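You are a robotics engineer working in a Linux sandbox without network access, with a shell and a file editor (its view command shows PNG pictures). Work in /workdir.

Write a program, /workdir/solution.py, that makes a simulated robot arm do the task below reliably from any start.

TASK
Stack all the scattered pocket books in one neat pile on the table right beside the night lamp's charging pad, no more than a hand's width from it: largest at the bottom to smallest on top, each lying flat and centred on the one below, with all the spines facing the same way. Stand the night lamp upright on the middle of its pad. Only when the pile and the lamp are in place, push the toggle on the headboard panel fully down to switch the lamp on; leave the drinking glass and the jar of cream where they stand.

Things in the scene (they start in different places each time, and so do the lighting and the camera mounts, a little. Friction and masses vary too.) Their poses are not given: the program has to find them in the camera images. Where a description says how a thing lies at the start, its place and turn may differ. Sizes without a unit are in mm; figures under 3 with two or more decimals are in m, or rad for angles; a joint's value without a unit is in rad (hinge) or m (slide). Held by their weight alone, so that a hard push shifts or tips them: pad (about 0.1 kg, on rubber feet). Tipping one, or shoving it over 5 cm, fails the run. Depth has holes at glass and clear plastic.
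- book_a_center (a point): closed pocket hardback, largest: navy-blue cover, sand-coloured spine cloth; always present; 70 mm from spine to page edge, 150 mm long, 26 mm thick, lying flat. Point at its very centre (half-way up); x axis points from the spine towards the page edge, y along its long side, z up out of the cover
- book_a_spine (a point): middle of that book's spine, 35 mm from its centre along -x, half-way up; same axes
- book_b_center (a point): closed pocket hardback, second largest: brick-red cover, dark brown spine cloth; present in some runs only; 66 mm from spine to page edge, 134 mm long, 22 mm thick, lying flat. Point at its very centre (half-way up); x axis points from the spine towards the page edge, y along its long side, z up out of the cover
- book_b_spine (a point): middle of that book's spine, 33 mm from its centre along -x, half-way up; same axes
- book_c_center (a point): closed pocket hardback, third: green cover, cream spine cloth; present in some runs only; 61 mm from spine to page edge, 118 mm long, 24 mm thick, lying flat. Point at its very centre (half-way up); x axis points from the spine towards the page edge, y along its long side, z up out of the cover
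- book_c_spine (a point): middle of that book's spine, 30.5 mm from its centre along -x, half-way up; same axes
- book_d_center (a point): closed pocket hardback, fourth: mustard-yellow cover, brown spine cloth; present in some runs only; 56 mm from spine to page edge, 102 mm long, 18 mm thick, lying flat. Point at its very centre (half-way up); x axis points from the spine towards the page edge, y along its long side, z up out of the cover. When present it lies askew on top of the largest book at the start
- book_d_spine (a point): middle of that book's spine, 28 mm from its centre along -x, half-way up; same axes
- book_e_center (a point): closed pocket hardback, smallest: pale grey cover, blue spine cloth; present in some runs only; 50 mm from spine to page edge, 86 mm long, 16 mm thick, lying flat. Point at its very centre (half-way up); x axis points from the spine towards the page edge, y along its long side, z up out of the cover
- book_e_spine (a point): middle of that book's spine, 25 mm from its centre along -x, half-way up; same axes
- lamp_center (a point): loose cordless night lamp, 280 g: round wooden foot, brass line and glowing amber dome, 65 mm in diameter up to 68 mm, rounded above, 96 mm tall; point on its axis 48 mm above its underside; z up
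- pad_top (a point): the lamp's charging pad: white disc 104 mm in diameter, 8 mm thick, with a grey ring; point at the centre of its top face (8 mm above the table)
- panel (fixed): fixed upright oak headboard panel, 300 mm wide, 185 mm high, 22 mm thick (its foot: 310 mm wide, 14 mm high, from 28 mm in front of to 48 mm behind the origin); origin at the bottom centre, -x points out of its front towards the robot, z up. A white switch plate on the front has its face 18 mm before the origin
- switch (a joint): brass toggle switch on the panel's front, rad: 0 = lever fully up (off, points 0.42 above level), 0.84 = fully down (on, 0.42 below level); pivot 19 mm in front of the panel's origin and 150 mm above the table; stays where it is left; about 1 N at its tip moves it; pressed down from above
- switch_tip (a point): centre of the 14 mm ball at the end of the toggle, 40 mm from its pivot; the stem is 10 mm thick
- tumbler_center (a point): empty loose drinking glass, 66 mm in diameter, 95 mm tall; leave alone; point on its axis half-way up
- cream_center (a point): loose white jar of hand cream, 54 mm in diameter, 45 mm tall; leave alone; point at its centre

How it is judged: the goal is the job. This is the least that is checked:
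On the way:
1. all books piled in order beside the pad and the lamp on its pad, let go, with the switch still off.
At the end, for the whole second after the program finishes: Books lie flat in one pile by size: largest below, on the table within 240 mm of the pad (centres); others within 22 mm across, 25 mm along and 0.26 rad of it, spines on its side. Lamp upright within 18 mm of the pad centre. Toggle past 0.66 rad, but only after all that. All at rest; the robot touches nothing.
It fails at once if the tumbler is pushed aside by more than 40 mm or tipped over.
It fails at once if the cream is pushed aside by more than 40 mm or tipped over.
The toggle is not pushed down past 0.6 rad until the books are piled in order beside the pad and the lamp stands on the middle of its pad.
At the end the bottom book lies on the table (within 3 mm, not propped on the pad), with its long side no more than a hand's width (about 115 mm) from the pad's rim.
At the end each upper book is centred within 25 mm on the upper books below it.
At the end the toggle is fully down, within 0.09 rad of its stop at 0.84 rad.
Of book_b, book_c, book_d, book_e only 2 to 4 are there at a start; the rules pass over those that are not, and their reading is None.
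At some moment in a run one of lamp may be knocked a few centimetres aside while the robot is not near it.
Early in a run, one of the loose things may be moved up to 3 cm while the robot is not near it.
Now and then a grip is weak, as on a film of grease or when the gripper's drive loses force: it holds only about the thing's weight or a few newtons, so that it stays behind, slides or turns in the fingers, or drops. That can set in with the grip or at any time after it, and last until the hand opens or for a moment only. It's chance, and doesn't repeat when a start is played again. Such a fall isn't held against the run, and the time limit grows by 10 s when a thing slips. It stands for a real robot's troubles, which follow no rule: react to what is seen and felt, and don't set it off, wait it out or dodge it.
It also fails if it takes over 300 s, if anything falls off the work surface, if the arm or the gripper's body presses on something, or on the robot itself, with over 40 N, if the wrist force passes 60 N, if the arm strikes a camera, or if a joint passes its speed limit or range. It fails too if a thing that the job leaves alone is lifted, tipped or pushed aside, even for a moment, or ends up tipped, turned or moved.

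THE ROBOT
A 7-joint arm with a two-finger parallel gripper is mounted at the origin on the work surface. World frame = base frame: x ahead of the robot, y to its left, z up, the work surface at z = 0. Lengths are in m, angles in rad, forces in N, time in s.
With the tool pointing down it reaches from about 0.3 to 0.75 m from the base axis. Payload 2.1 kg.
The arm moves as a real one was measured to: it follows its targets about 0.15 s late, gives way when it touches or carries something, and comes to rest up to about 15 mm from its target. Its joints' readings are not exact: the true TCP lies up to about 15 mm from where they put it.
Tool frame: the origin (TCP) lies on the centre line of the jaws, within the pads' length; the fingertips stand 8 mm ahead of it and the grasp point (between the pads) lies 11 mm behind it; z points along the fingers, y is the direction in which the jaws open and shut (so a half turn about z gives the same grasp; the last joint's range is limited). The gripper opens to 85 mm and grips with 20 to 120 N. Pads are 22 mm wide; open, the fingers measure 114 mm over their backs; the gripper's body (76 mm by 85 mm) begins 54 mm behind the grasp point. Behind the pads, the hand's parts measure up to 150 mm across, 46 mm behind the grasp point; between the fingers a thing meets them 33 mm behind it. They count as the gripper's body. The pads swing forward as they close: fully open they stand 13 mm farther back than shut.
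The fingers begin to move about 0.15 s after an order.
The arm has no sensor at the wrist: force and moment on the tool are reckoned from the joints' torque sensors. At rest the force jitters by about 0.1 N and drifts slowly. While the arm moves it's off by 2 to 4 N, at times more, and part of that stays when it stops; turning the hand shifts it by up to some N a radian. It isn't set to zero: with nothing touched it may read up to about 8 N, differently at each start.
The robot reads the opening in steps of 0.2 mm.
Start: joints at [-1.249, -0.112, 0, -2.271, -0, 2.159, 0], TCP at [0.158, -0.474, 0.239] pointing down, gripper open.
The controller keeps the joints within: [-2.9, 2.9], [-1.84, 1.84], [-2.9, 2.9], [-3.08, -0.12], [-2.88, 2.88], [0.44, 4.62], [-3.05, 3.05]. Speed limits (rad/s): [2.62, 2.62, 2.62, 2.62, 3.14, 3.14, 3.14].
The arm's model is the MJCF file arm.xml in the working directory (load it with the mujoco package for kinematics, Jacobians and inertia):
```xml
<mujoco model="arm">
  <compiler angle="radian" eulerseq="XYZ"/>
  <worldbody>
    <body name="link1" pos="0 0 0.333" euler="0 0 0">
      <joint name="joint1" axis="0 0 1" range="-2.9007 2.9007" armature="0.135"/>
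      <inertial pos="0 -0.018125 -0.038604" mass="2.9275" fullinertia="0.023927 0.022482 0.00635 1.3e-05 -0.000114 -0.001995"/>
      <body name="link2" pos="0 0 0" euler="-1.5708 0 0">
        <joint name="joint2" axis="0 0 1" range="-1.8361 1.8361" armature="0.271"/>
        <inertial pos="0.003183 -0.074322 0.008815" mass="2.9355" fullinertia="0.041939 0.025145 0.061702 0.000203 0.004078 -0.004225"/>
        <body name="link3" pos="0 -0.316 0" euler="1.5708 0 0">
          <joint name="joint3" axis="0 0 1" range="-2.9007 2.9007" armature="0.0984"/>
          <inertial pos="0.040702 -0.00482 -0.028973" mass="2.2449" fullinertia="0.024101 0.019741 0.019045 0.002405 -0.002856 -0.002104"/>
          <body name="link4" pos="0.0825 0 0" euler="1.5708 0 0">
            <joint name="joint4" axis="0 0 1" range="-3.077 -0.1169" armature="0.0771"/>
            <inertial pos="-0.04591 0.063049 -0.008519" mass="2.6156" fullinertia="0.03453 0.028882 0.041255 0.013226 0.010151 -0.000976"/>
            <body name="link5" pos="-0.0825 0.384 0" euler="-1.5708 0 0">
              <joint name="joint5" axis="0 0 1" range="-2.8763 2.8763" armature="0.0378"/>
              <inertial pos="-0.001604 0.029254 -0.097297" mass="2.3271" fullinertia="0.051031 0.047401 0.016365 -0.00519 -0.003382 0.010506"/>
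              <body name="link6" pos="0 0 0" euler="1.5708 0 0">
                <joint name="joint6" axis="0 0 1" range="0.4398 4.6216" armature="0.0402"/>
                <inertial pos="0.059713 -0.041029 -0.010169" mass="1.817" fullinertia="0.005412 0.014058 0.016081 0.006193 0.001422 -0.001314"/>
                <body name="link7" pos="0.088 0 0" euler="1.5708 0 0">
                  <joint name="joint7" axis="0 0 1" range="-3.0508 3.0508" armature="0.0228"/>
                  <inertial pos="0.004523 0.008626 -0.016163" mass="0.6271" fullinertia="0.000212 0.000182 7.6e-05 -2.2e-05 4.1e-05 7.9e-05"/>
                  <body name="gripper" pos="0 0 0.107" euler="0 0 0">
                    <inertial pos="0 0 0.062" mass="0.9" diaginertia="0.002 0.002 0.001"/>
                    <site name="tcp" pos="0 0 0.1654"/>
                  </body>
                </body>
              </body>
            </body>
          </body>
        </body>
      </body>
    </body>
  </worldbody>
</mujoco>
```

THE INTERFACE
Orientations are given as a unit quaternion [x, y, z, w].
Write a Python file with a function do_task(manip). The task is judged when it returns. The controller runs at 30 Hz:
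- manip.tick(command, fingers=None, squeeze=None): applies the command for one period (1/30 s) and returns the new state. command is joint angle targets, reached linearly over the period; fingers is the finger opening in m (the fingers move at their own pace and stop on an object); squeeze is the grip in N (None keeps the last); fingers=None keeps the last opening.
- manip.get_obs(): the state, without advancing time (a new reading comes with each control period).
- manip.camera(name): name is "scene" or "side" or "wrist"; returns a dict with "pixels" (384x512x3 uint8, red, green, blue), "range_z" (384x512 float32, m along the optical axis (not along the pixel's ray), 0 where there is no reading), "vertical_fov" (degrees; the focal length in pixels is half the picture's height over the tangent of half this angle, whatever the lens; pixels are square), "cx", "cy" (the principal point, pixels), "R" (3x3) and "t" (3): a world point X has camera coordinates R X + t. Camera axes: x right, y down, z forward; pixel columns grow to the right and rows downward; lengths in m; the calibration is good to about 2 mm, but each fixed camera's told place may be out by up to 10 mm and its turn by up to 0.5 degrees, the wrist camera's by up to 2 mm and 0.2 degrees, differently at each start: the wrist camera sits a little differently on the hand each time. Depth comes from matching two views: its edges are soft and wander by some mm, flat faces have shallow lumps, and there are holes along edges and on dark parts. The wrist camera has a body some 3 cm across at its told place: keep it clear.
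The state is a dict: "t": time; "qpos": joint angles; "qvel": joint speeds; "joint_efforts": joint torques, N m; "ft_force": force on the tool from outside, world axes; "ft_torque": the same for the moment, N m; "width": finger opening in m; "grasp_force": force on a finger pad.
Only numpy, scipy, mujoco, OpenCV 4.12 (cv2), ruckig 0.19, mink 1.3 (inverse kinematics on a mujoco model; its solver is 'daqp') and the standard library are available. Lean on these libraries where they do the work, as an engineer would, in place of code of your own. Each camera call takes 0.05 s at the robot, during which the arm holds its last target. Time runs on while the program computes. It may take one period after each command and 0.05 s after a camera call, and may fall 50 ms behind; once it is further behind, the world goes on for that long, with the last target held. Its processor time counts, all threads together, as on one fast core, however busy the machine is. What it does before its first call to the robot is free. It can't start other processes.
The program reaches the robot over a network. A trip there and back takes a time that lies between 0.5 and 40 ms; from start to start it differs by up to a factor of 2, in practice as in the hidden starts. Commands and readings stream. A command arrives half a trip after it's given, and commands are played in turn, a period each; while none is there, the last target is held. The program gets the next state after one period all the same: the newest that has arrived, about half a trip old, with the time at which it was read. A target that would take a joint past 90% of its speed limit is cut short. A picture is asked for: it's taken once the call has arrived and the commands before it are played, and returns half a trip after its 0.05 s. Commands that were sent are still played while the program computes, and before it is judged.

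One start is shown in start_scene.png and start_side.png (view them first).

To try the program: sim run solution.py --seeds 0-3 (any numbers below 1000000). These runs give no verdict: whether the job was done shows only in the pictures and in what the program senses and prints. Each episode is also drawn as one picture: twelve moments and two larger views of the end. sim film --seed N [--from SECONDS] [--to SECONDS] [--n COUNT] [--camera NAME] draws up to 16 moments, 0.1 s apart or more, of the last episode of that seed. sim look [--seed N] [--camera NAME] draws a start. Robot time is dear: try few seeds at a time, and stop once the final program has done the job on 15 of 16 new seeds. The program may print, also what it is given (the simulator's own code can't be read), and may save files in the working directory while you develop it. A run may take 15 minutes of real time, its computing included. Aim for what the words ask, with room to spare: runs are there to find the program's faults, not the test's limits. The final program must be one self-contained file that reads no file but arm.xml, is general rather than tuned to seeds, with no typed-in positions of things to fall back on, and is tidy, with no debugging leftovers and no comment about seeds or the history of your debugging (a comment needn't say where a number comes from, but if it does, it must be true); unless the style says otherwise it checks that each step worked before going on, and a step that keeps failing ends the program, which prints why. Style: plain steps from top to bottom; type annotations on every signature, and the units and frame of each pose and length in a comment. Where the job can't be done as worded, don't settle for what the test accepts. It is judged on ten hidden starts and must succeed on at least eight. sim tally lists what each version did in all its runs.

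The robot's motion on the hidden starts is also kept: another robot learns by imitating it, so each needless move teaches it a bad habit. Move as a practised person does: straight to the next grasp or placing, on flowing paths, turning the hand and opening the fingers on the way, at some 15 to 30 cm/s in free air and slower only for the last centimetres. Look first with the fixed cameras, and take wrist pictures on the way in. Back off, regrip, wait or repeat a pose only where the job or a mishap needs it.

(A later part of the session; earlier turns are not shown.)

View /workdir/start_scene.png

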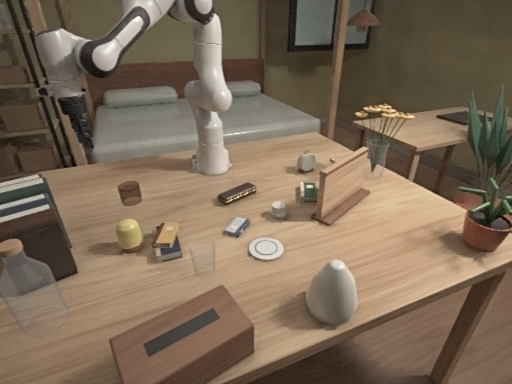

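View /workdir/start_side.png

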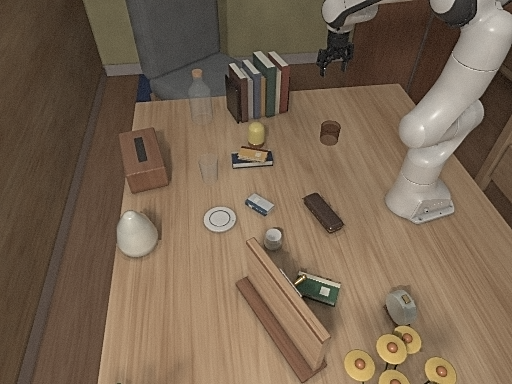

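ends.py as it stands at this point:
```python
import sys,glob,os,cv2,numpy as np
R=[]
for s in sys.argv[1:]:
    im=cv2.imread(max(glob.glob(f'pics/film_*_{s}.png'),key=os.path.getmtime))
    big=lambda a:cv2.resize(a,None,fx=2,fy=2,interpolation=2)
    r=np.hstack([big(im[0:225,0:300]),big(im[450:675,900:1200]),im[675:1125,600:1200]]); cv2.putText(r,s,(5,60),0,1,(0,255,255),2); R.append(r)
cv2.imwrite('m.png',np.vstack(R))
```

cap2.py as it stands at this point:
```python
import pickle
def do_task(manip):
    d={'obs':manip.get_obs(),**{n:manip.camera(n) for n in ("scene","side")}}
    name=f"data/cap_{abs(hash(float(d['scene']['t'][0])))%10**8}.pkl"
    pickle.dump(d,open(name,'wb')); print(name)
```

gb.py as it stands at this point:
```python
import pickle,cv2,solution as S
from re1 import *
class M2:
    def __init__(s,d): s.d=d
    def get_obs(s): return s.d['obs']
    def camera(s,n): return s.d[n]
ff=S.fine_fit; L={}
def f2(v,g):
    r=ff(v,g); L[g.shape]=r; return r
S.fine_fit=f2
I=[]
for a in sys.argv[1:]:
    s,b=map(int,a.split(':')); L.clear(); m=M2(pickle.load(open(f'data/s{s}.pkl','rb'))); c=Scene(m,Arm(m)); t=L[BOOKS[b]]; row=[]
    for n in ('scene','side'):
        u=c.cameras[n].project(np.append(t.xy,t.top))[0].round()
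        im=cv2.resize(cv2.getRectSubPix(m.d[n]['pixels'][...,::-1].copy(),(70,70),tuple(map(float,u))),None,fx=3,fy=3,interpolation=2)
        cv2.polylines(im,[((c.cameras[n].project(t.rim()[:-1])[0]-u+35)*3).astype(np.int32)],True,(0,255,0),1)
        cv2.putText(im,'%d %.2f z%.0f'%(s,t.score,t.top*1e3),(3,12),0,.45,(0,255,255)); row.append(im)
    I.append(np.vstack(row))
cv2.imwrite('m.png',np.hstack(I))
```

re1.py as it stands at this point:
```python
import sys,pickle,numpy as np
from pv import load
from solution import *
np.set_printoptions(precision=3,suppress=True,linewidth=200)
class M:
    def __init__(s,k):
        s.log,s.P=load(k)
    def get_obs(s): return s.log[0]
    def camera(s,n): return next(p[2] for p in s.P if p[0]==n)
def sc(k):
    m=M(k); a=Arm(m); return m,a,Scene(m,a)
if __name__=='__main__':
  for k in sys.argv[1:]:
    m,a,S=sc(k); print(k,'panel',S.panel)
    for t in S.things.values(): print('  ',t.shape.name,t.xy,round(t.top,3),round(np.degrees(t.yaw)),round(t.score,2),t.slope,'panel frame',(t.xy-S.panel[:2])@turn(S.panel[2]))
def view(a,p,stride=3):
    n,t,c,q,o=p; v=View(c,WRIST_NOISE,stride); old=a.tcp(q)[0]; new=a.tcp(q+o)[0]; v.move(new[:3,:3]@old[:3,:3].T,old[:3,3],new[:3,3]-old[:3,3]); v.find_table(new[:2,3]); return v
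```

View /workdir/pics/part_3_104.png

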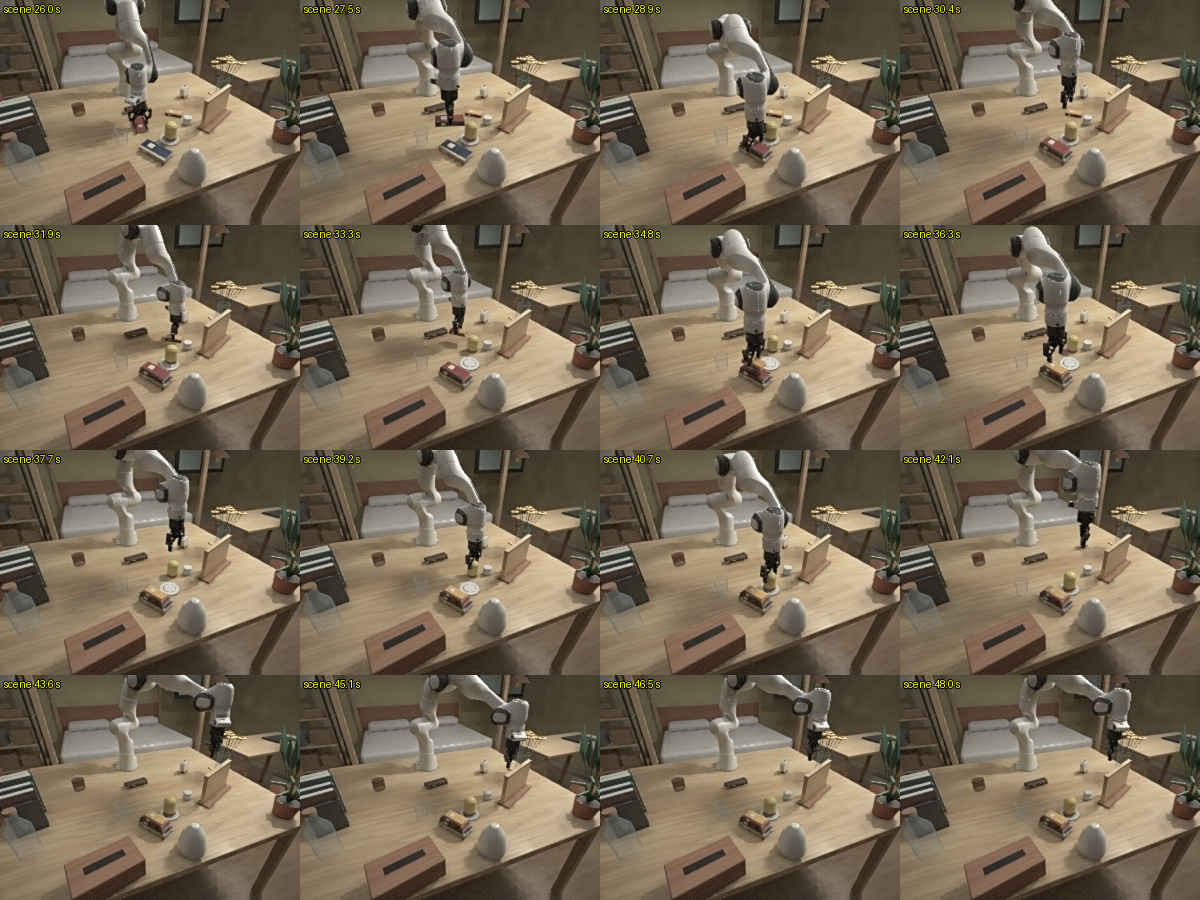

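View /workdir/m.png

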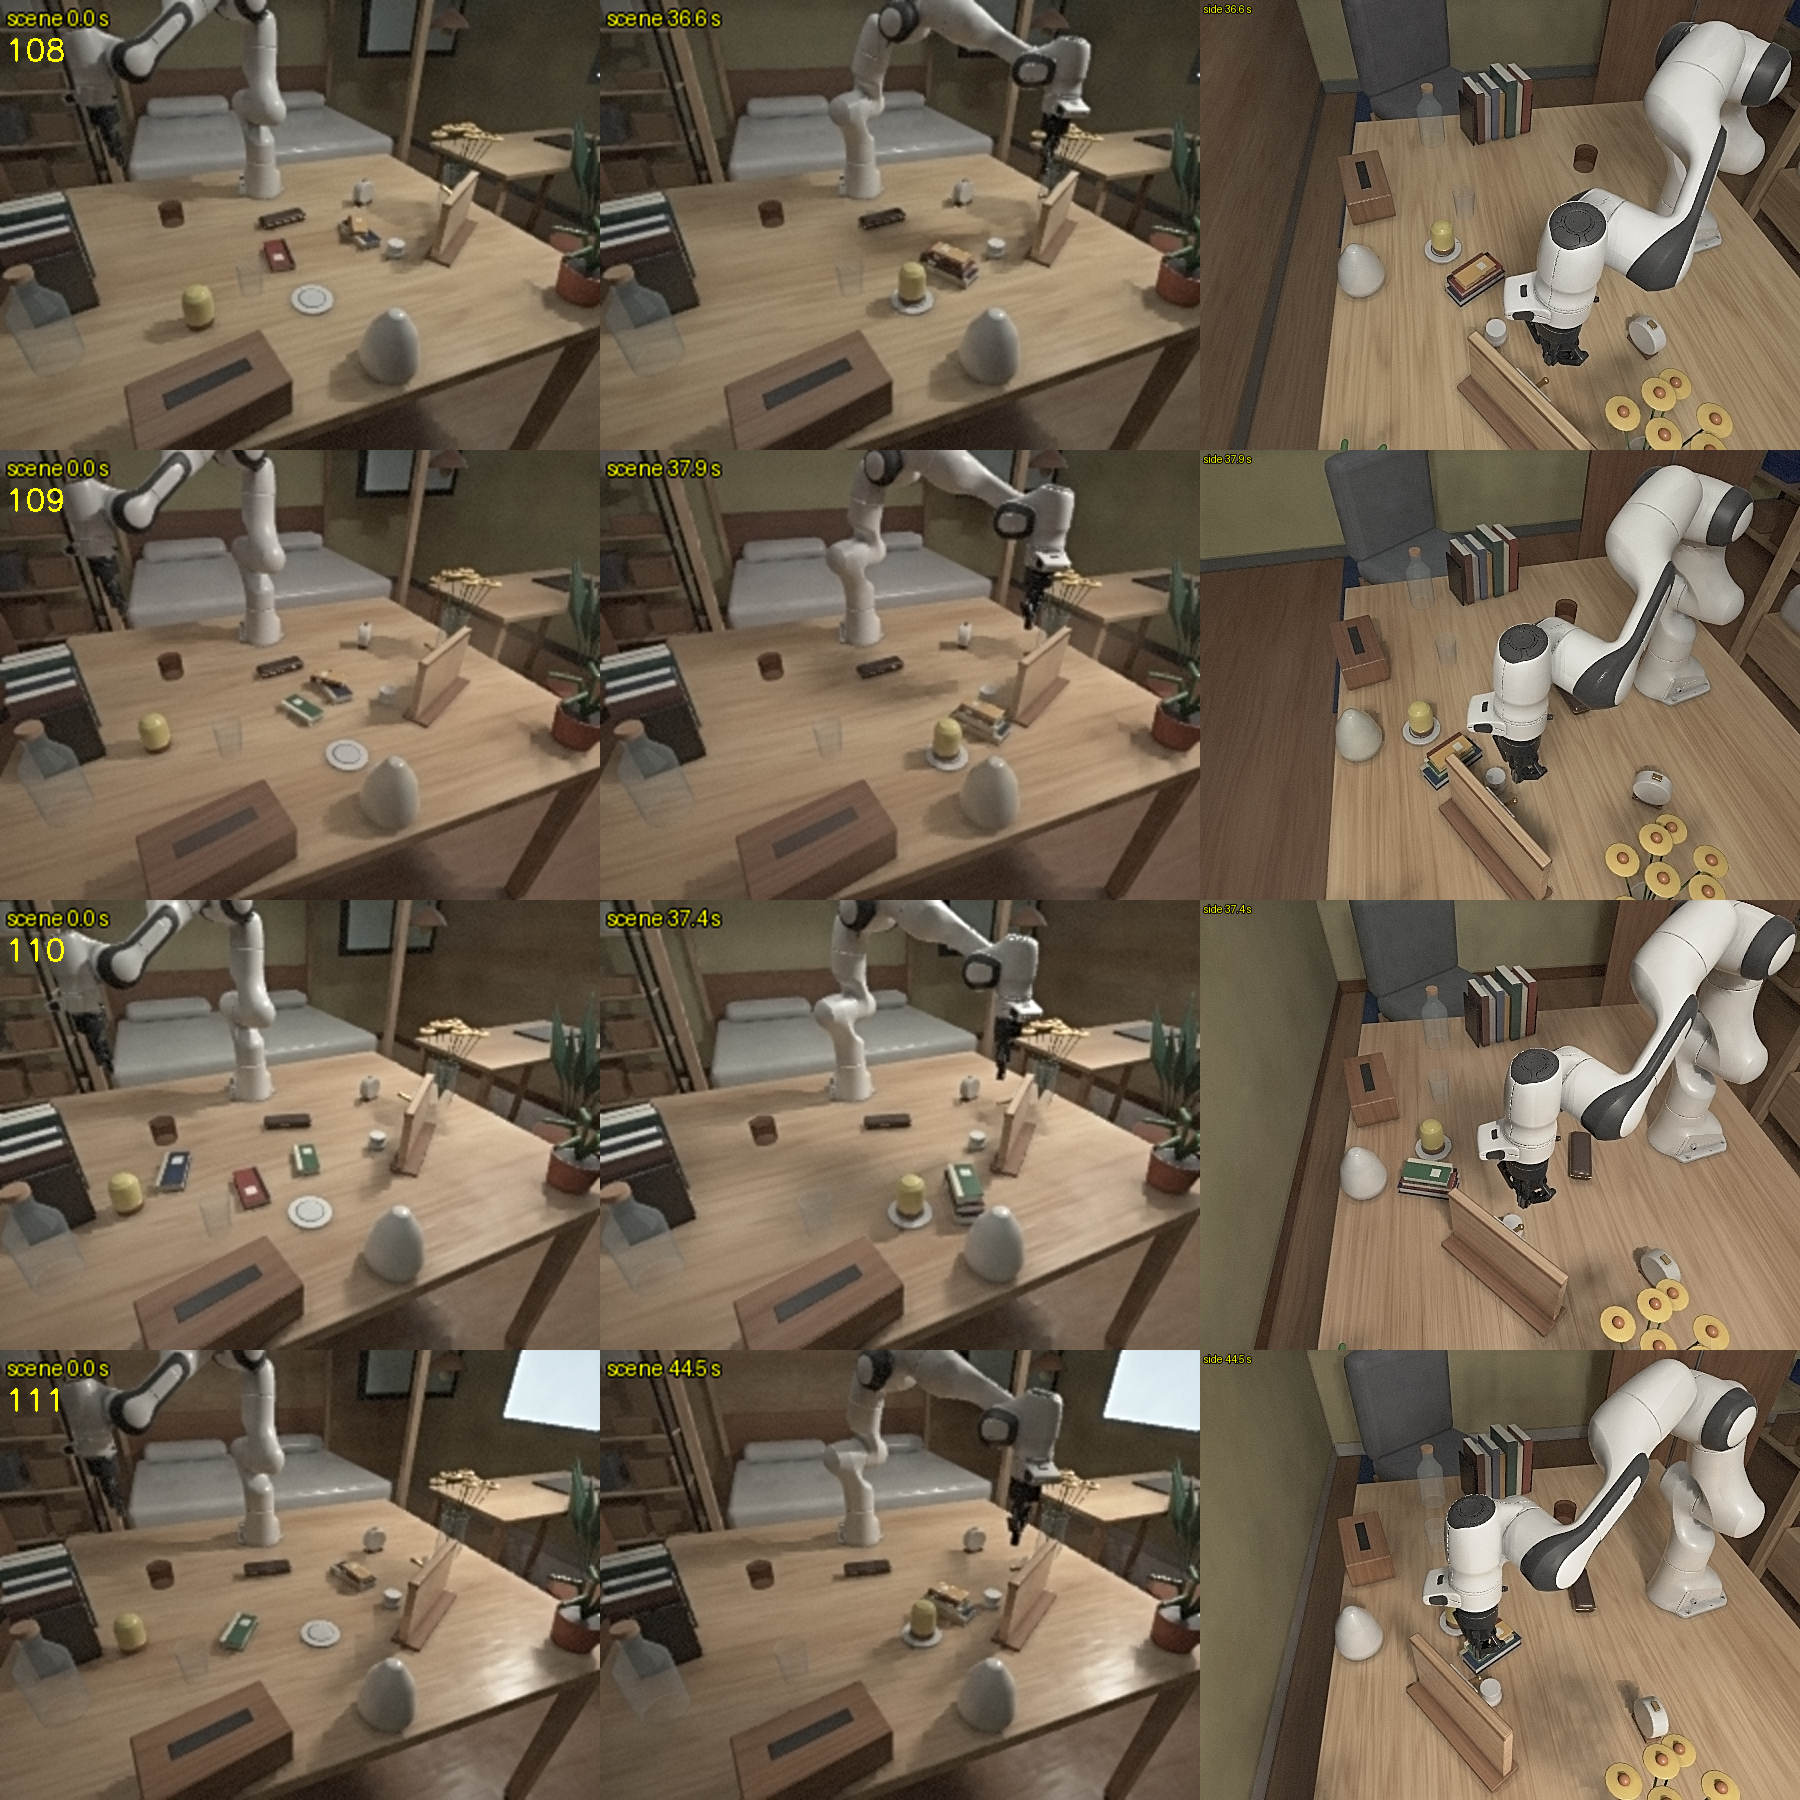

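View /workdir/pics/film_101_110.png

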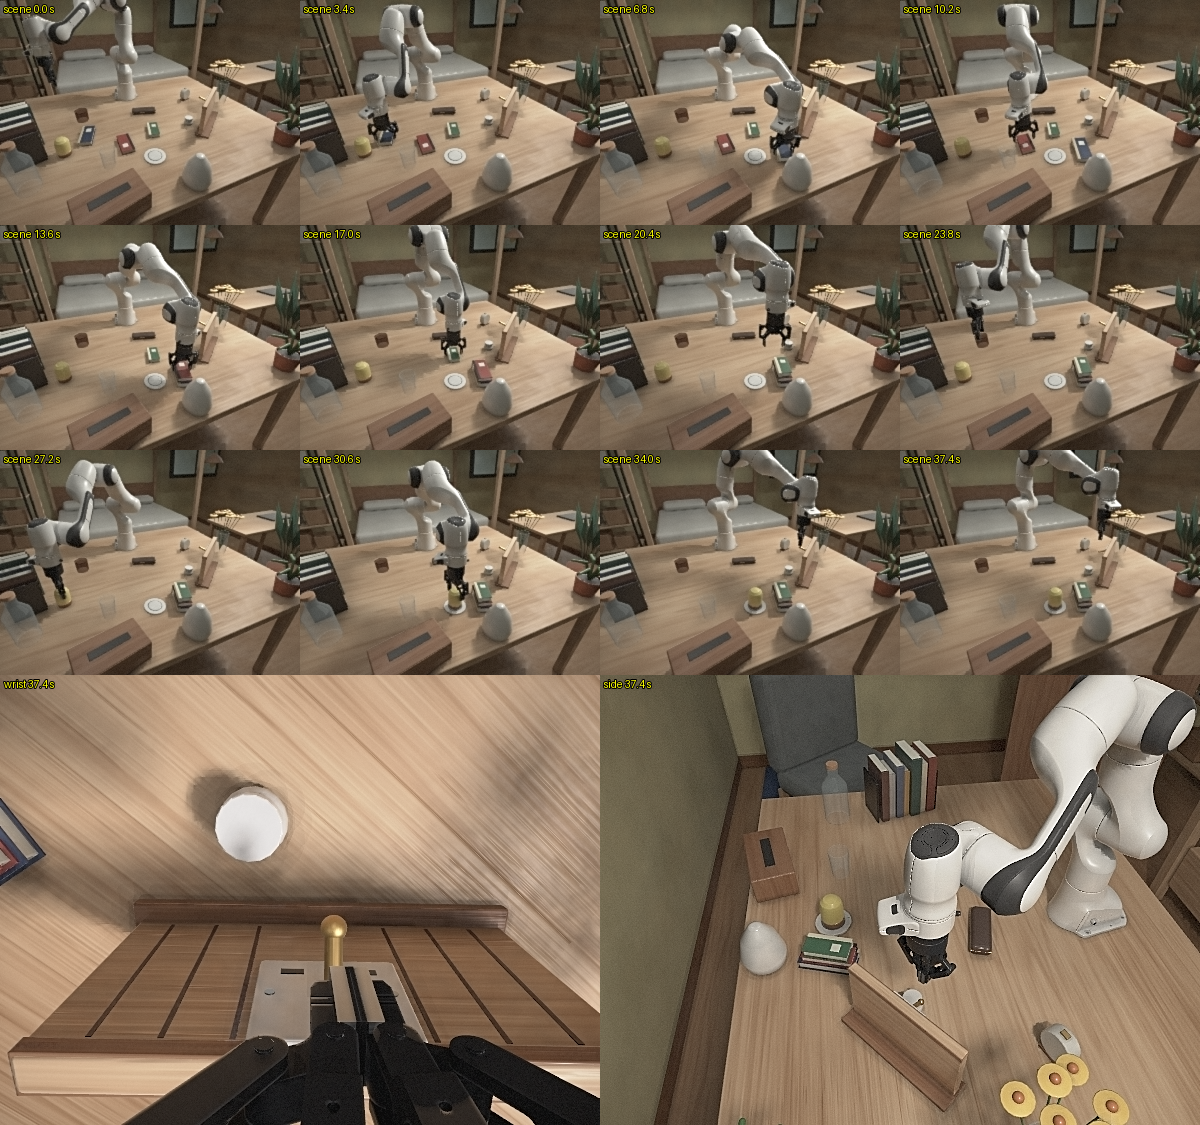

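```bash
cd /workdir; sim film --seed 111 --from 26 --to 44 --n 16 --camera scene; cp $(ls -t pics/part_*_111.png | head -1) f.png; sim run solution.py --seeds 112-115 | tee -a final.log; sim tally | tail -1; python ends.py 112 113 114 115
```

View /workdir/f.png

View /workdir/m.png

```text
picture: /workdir/pics/part_4_111.png
seed 112: ran (49.45 s, 0.3 s of it while the program computed)
  peaks (forces smoothed over 0.04 s; joint_speed as a share of its limit): {'wrist_N': 12.43, 'joint_speed': 0.57}
  printed:
    done: the books are piled, the lamp is on its pad and the toggle is down
seed 113: ran (44.94 s, 0.19 s of it while the program computed)
  peaks (forces smoothed over 0.04 s; joint_speed as a share of its limit): {'wrist_N': 14.03, 'joint_speed': 0.63}
  printed:
    done: the books are piled, the lamp is on its pad and the toggle is down
seed 114: ran (51.84 s, 0.32 s of it while the program computed)
  peaks (forces smoothed over 0.04 s; joint_speed as a share of its limit): {'wrist_N': 14.43, 'joint_speed': 0.62}
  printed:
    done: the books are piled, the lamp is on its pad and the toggle is down
seed 115: ran (34.56 s, 0.38 s of it while the program computed)
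  peaks (forces smoothed over 0.04 s; joint_speed as a share of its limit): {'wrist_N': 14.01, 'joint_speed': 0.53}
  printed:
    done: the books are piled, the lamp is on its pad and the toggle is down
seed 112 drawn, picture: /workdir/pics/film_105_112.png
seed 113 drawn, picture: /workdir/pics/film_105_113.png
seed 114 drawn, picture: /workdir/pics/film_105_114.png
seed 115 drawn, picture: /workdir/pics/film_105_115.png
4 run
version 14, solution.py as it stands: 12 runs, on seeds 104-115; peak wrist force 18 N, highest fall 2 mm, largest shift of a thing to be left alone 0 mm
```

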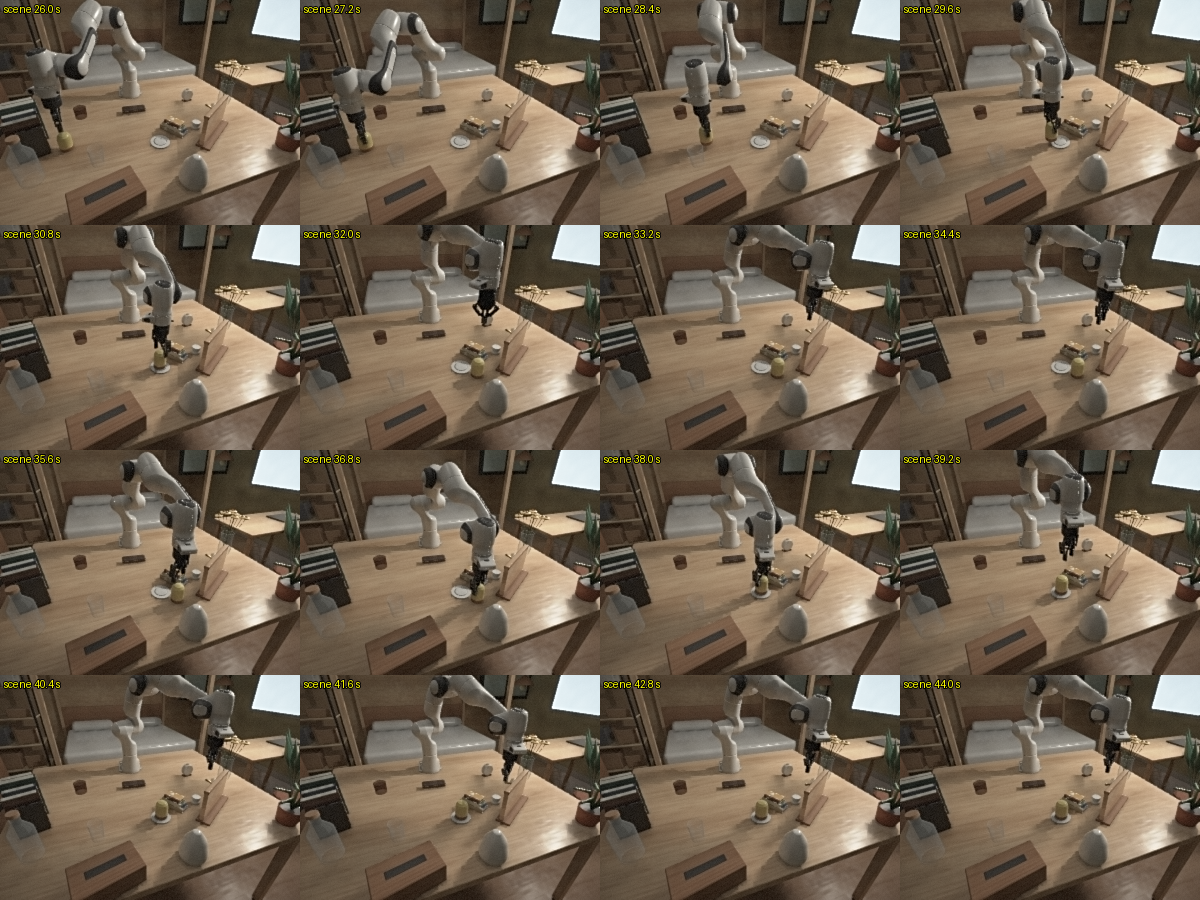

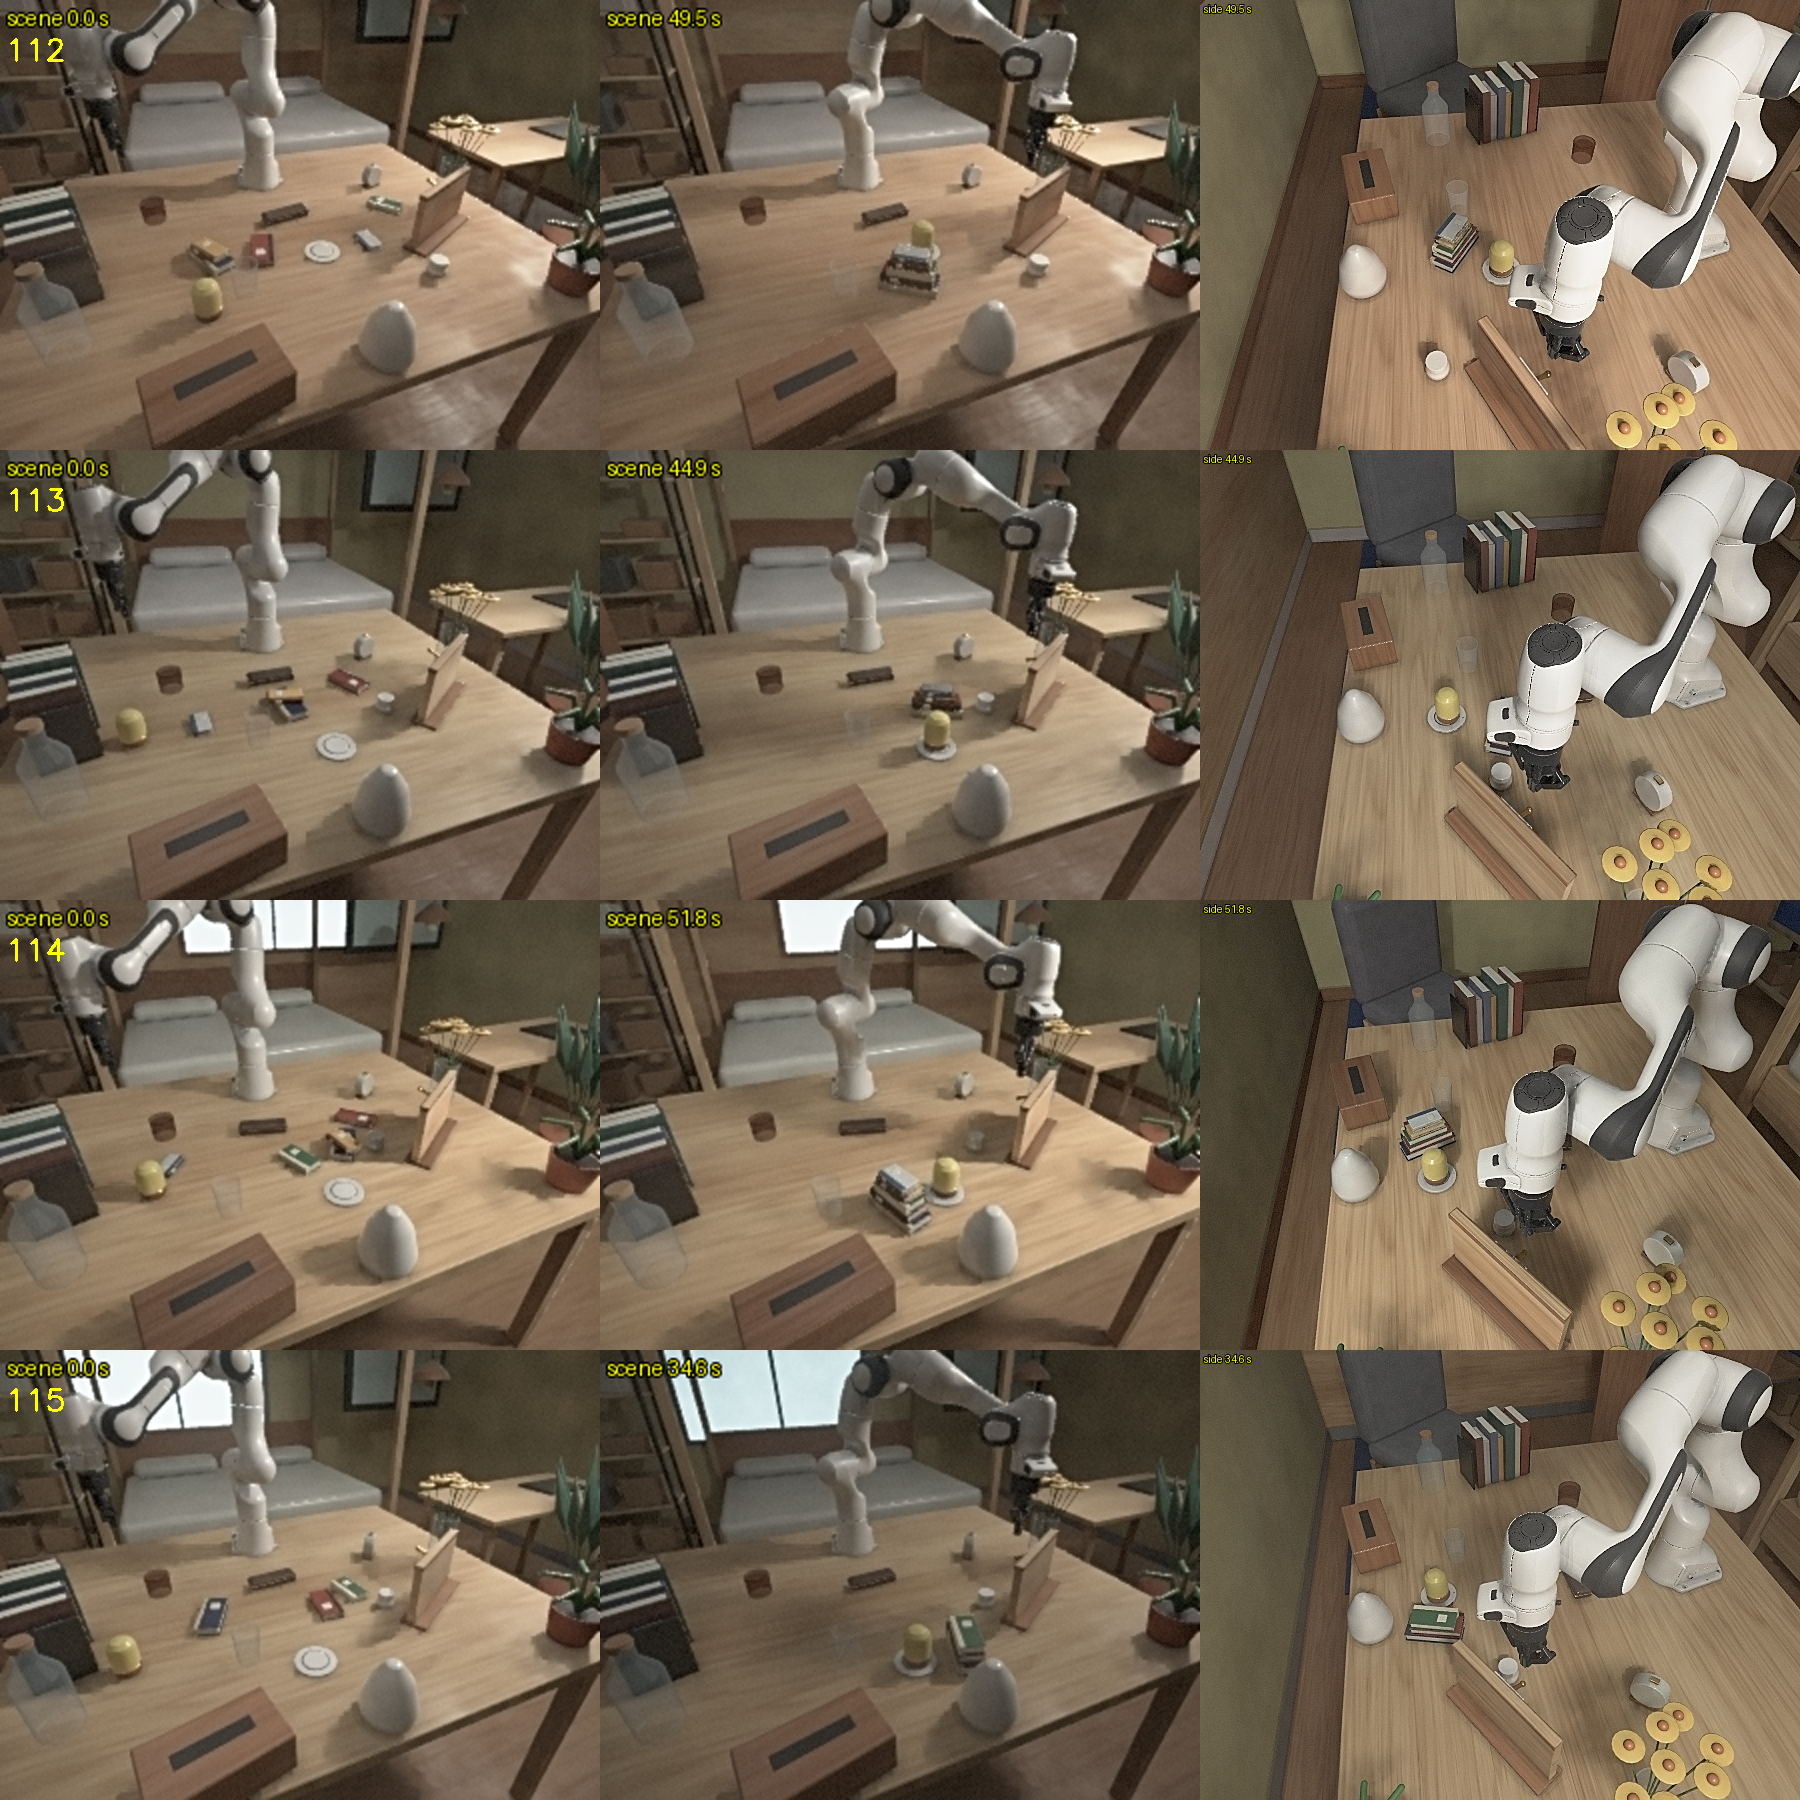

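```bash
cd /workdir; sim run solution.py --seeds 116-119 | tee -a final.log; sim tally | tail -1; python ends.py 116 117 118 119
```

View /workdir/m.png

```text
seed 116: ran (37.21 s, 0.42 s of it while the program computed)
  peaks (forces smoothed over 0.04 s; joint_speed as a share of its limit): {'wrist_N': 12.06, 'joint_speed': 0.66}
  printed:
    done: the books are piled, the lamp is on its pad and the toggle is down
seed 117: ran (34.61 s, 0.12 s of it while the program computed)
  peaks (forces smoothed over 0.04 s; joint_speed as a share of its limit): {'wrist_N': 14.42, 'joint_speed': 0.6}
  printed:
    done: the books are piled, the lamp is on its pad and the toggle is down
seed 118: ran (48.0 s, 0.2 s of it while the program computed)
  peaks (forces smoothed over 0.04 s; joint_speed as a share of its limit): {'wrist_N': 13.72, 'joint_speed': 0.56}
  printed:
    done: the books are piled, the lamp is on its pad and the toggle is down
seed 119: ran (24.39 s, 0.49 s of it while the program computed)
  peaks (forces smoothed over 0.04 s; joint_speed as a share of its limit): {'wrist_N': 14.62, 'joint_speed': 0.32}
  printed:
    navy book: something has been moved to where it was to go
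    navy book: something has been moved to where it was to go
    navy book: something has been moved to where it was to go
    navy book: something has been moved to where it was to go
    navy book: something has been moved to where it was to go
    navy book: something has been moved to where it was to go
    giving up: the navy book could not be moved: something has been moved to where it was to go
seed 116 drawn, picture: /workdir/pics/film_109_116.png
seed 117 drawn, picture: /workdir/pics/film_109_117.png
seed 118 drawn, picture: /workdir/pics/film_109_118.png
seed 119 drawn, picture: /workdir/pics/film_109_119.png
4 run
version 14, solution.py as it stands: 16 runs, on seeds 104-119; peak wrist force 18 N, highest fall 2 mm, largest shift of a thing to be left alone 0 mm
```

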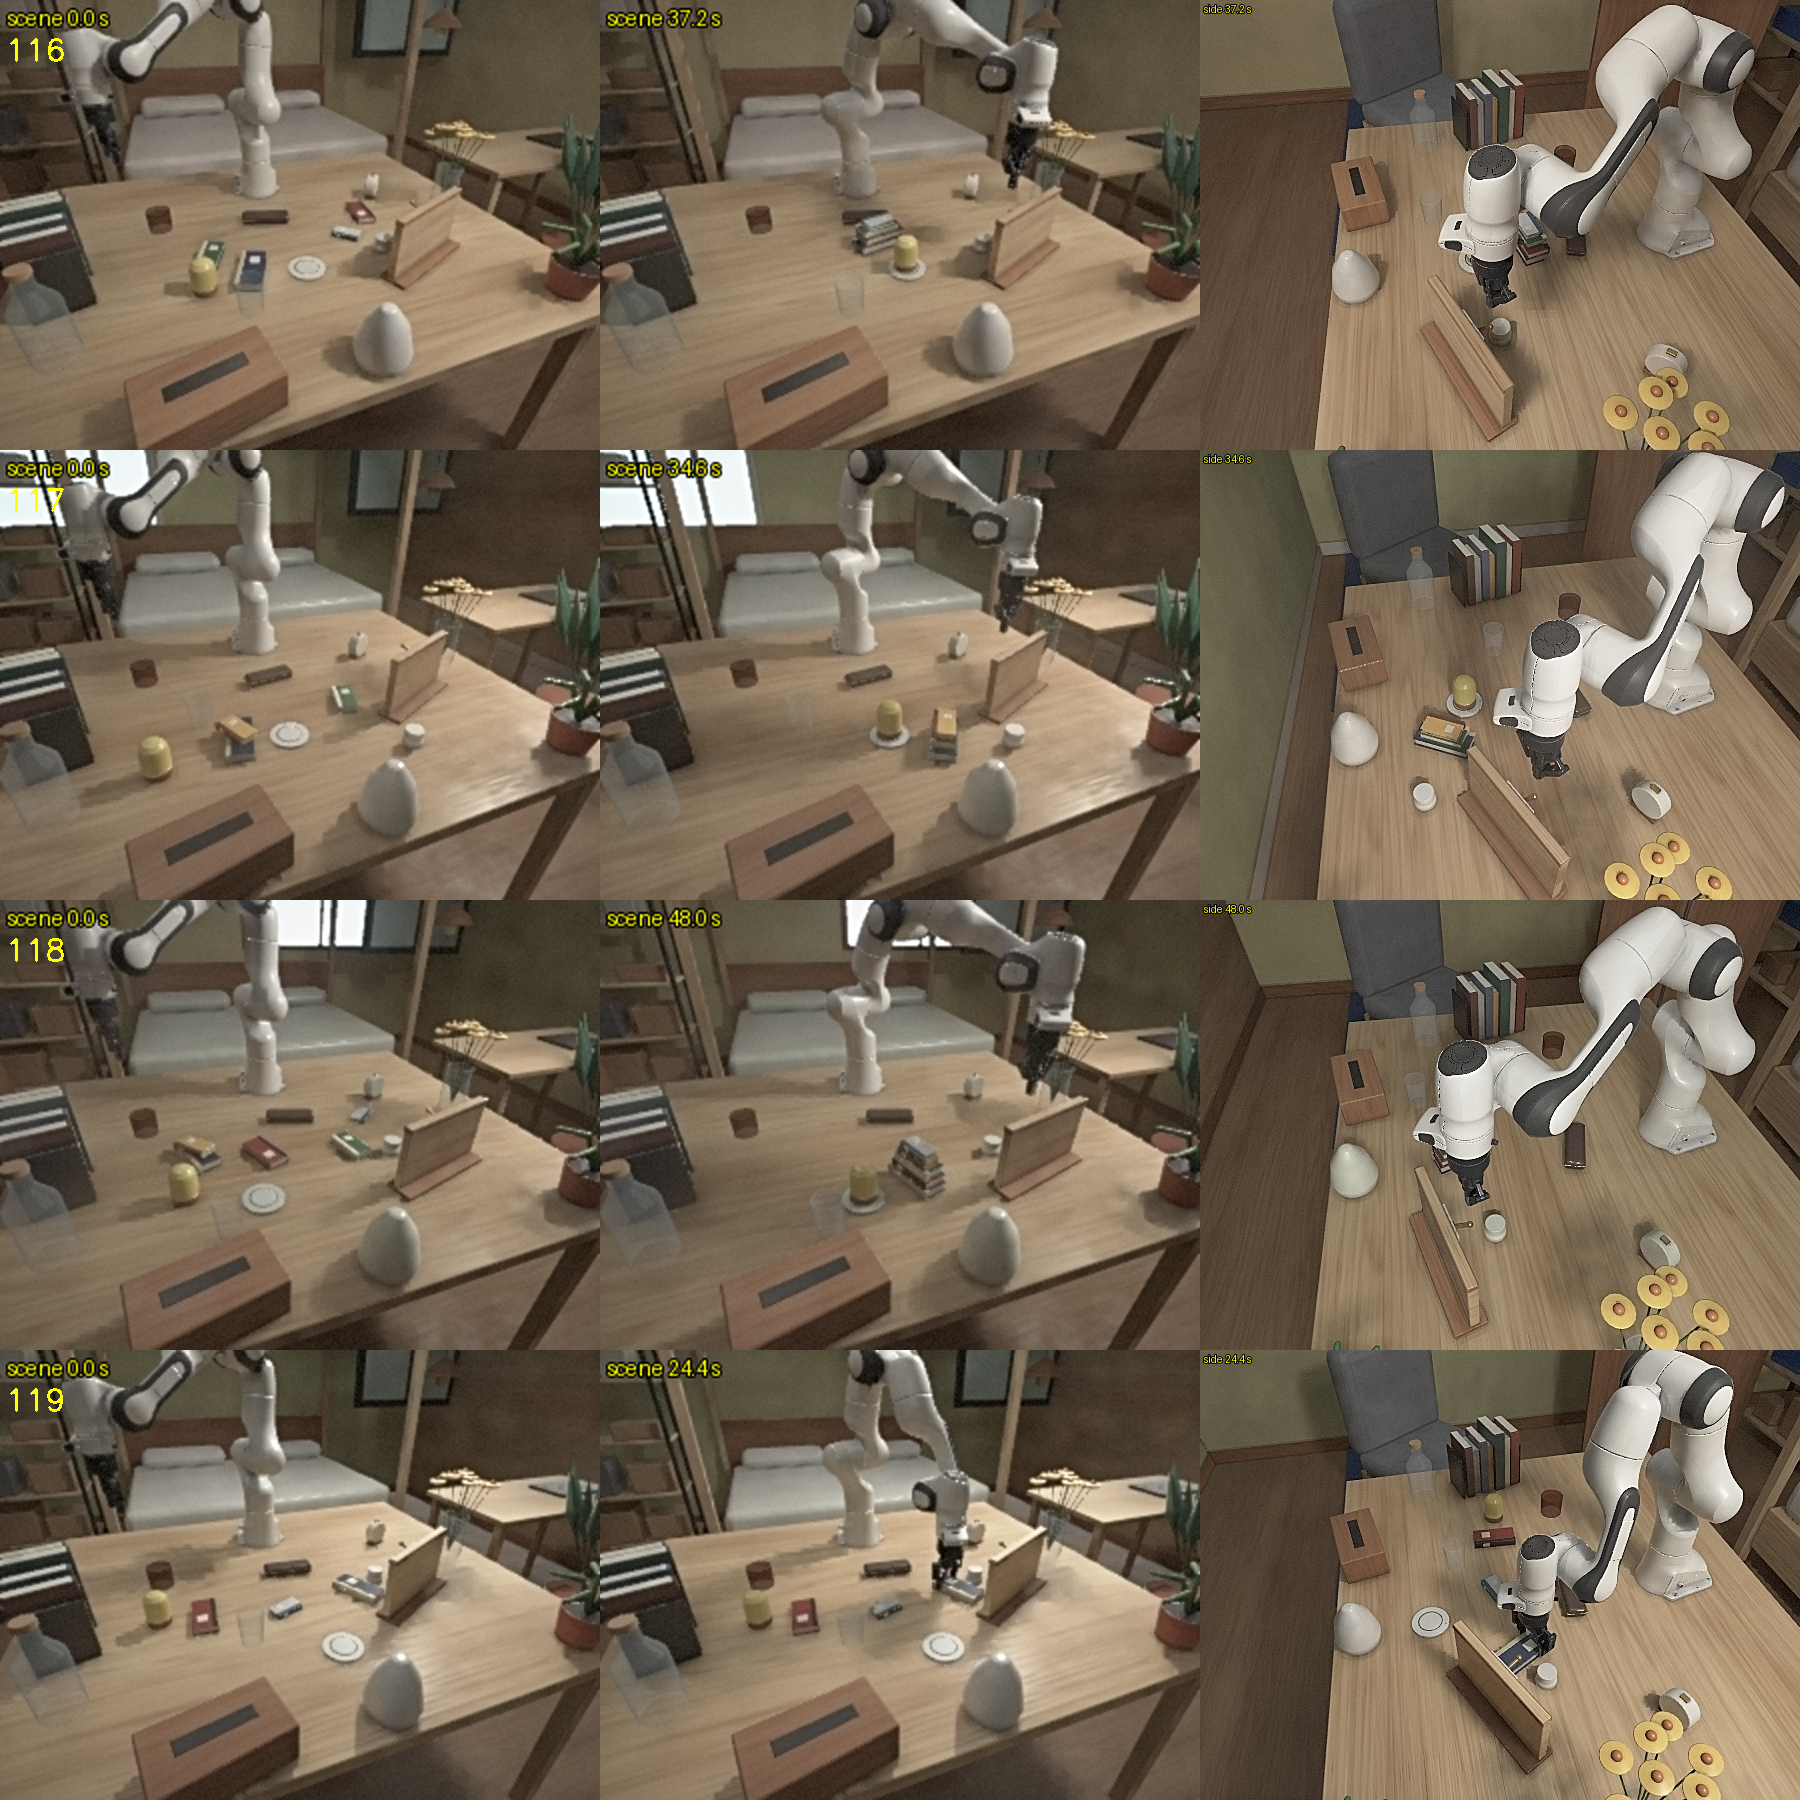

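```bash
cd /workdir; export OPENBLAS_NUM_THREADS=1; cp solution.py v14.py; for s in 110 119; do n=$(sim run cap2.py --seeds $s | grep -o 'data/cap_[0-9]*.pkl'); mv $n data/s$s.pkl; done; python gb.py 110:4; python - <<'E'
import pickle
from re1 import *
class M2:
    def __init__(s,d): s.d=d
    def get_obs(s): return s.d['obs']
    def camera(s,n): return s.d[n]
m=M2(pickle.load(open('data/s119.pkl','rb'))); a=Arm(m); c=Scene(m,a); site=choose_site(c); g=next_goal(c,site); gr=plan_grasp(c,c.things[g.shape],g,a.aim[3])
print(g.shape.name,gr, 'off',norm(gr.place[:2]-g.xy))
R=np.vstack([c.things[o].rim() for o in (GLASS,CREAM,LAMP)]); P=hand_parts(g.shape.width,g.shape)
print('as modelled',room(gr.place[None],P,R)); P[-1,0]=(g.xy-gr.place[:2])@heading(gr.place[3]); print('true',room(gr.place[None],P,R))
E
```

View /workdir/m.png

```text
navy book Grasp(pick=array([0.427, 0.164, 0.006, 0.471]), place=array([ 0.66 , -0.12 ,  0.006,  0.314]), pick_lean=array([ 0., -0.]), place_lean=array([ 0., -0.]), opening=0.085, room=np.float32(0.012971255)) off 0.04499999999999998
as modelled [-0.015]
true [0.019]
```

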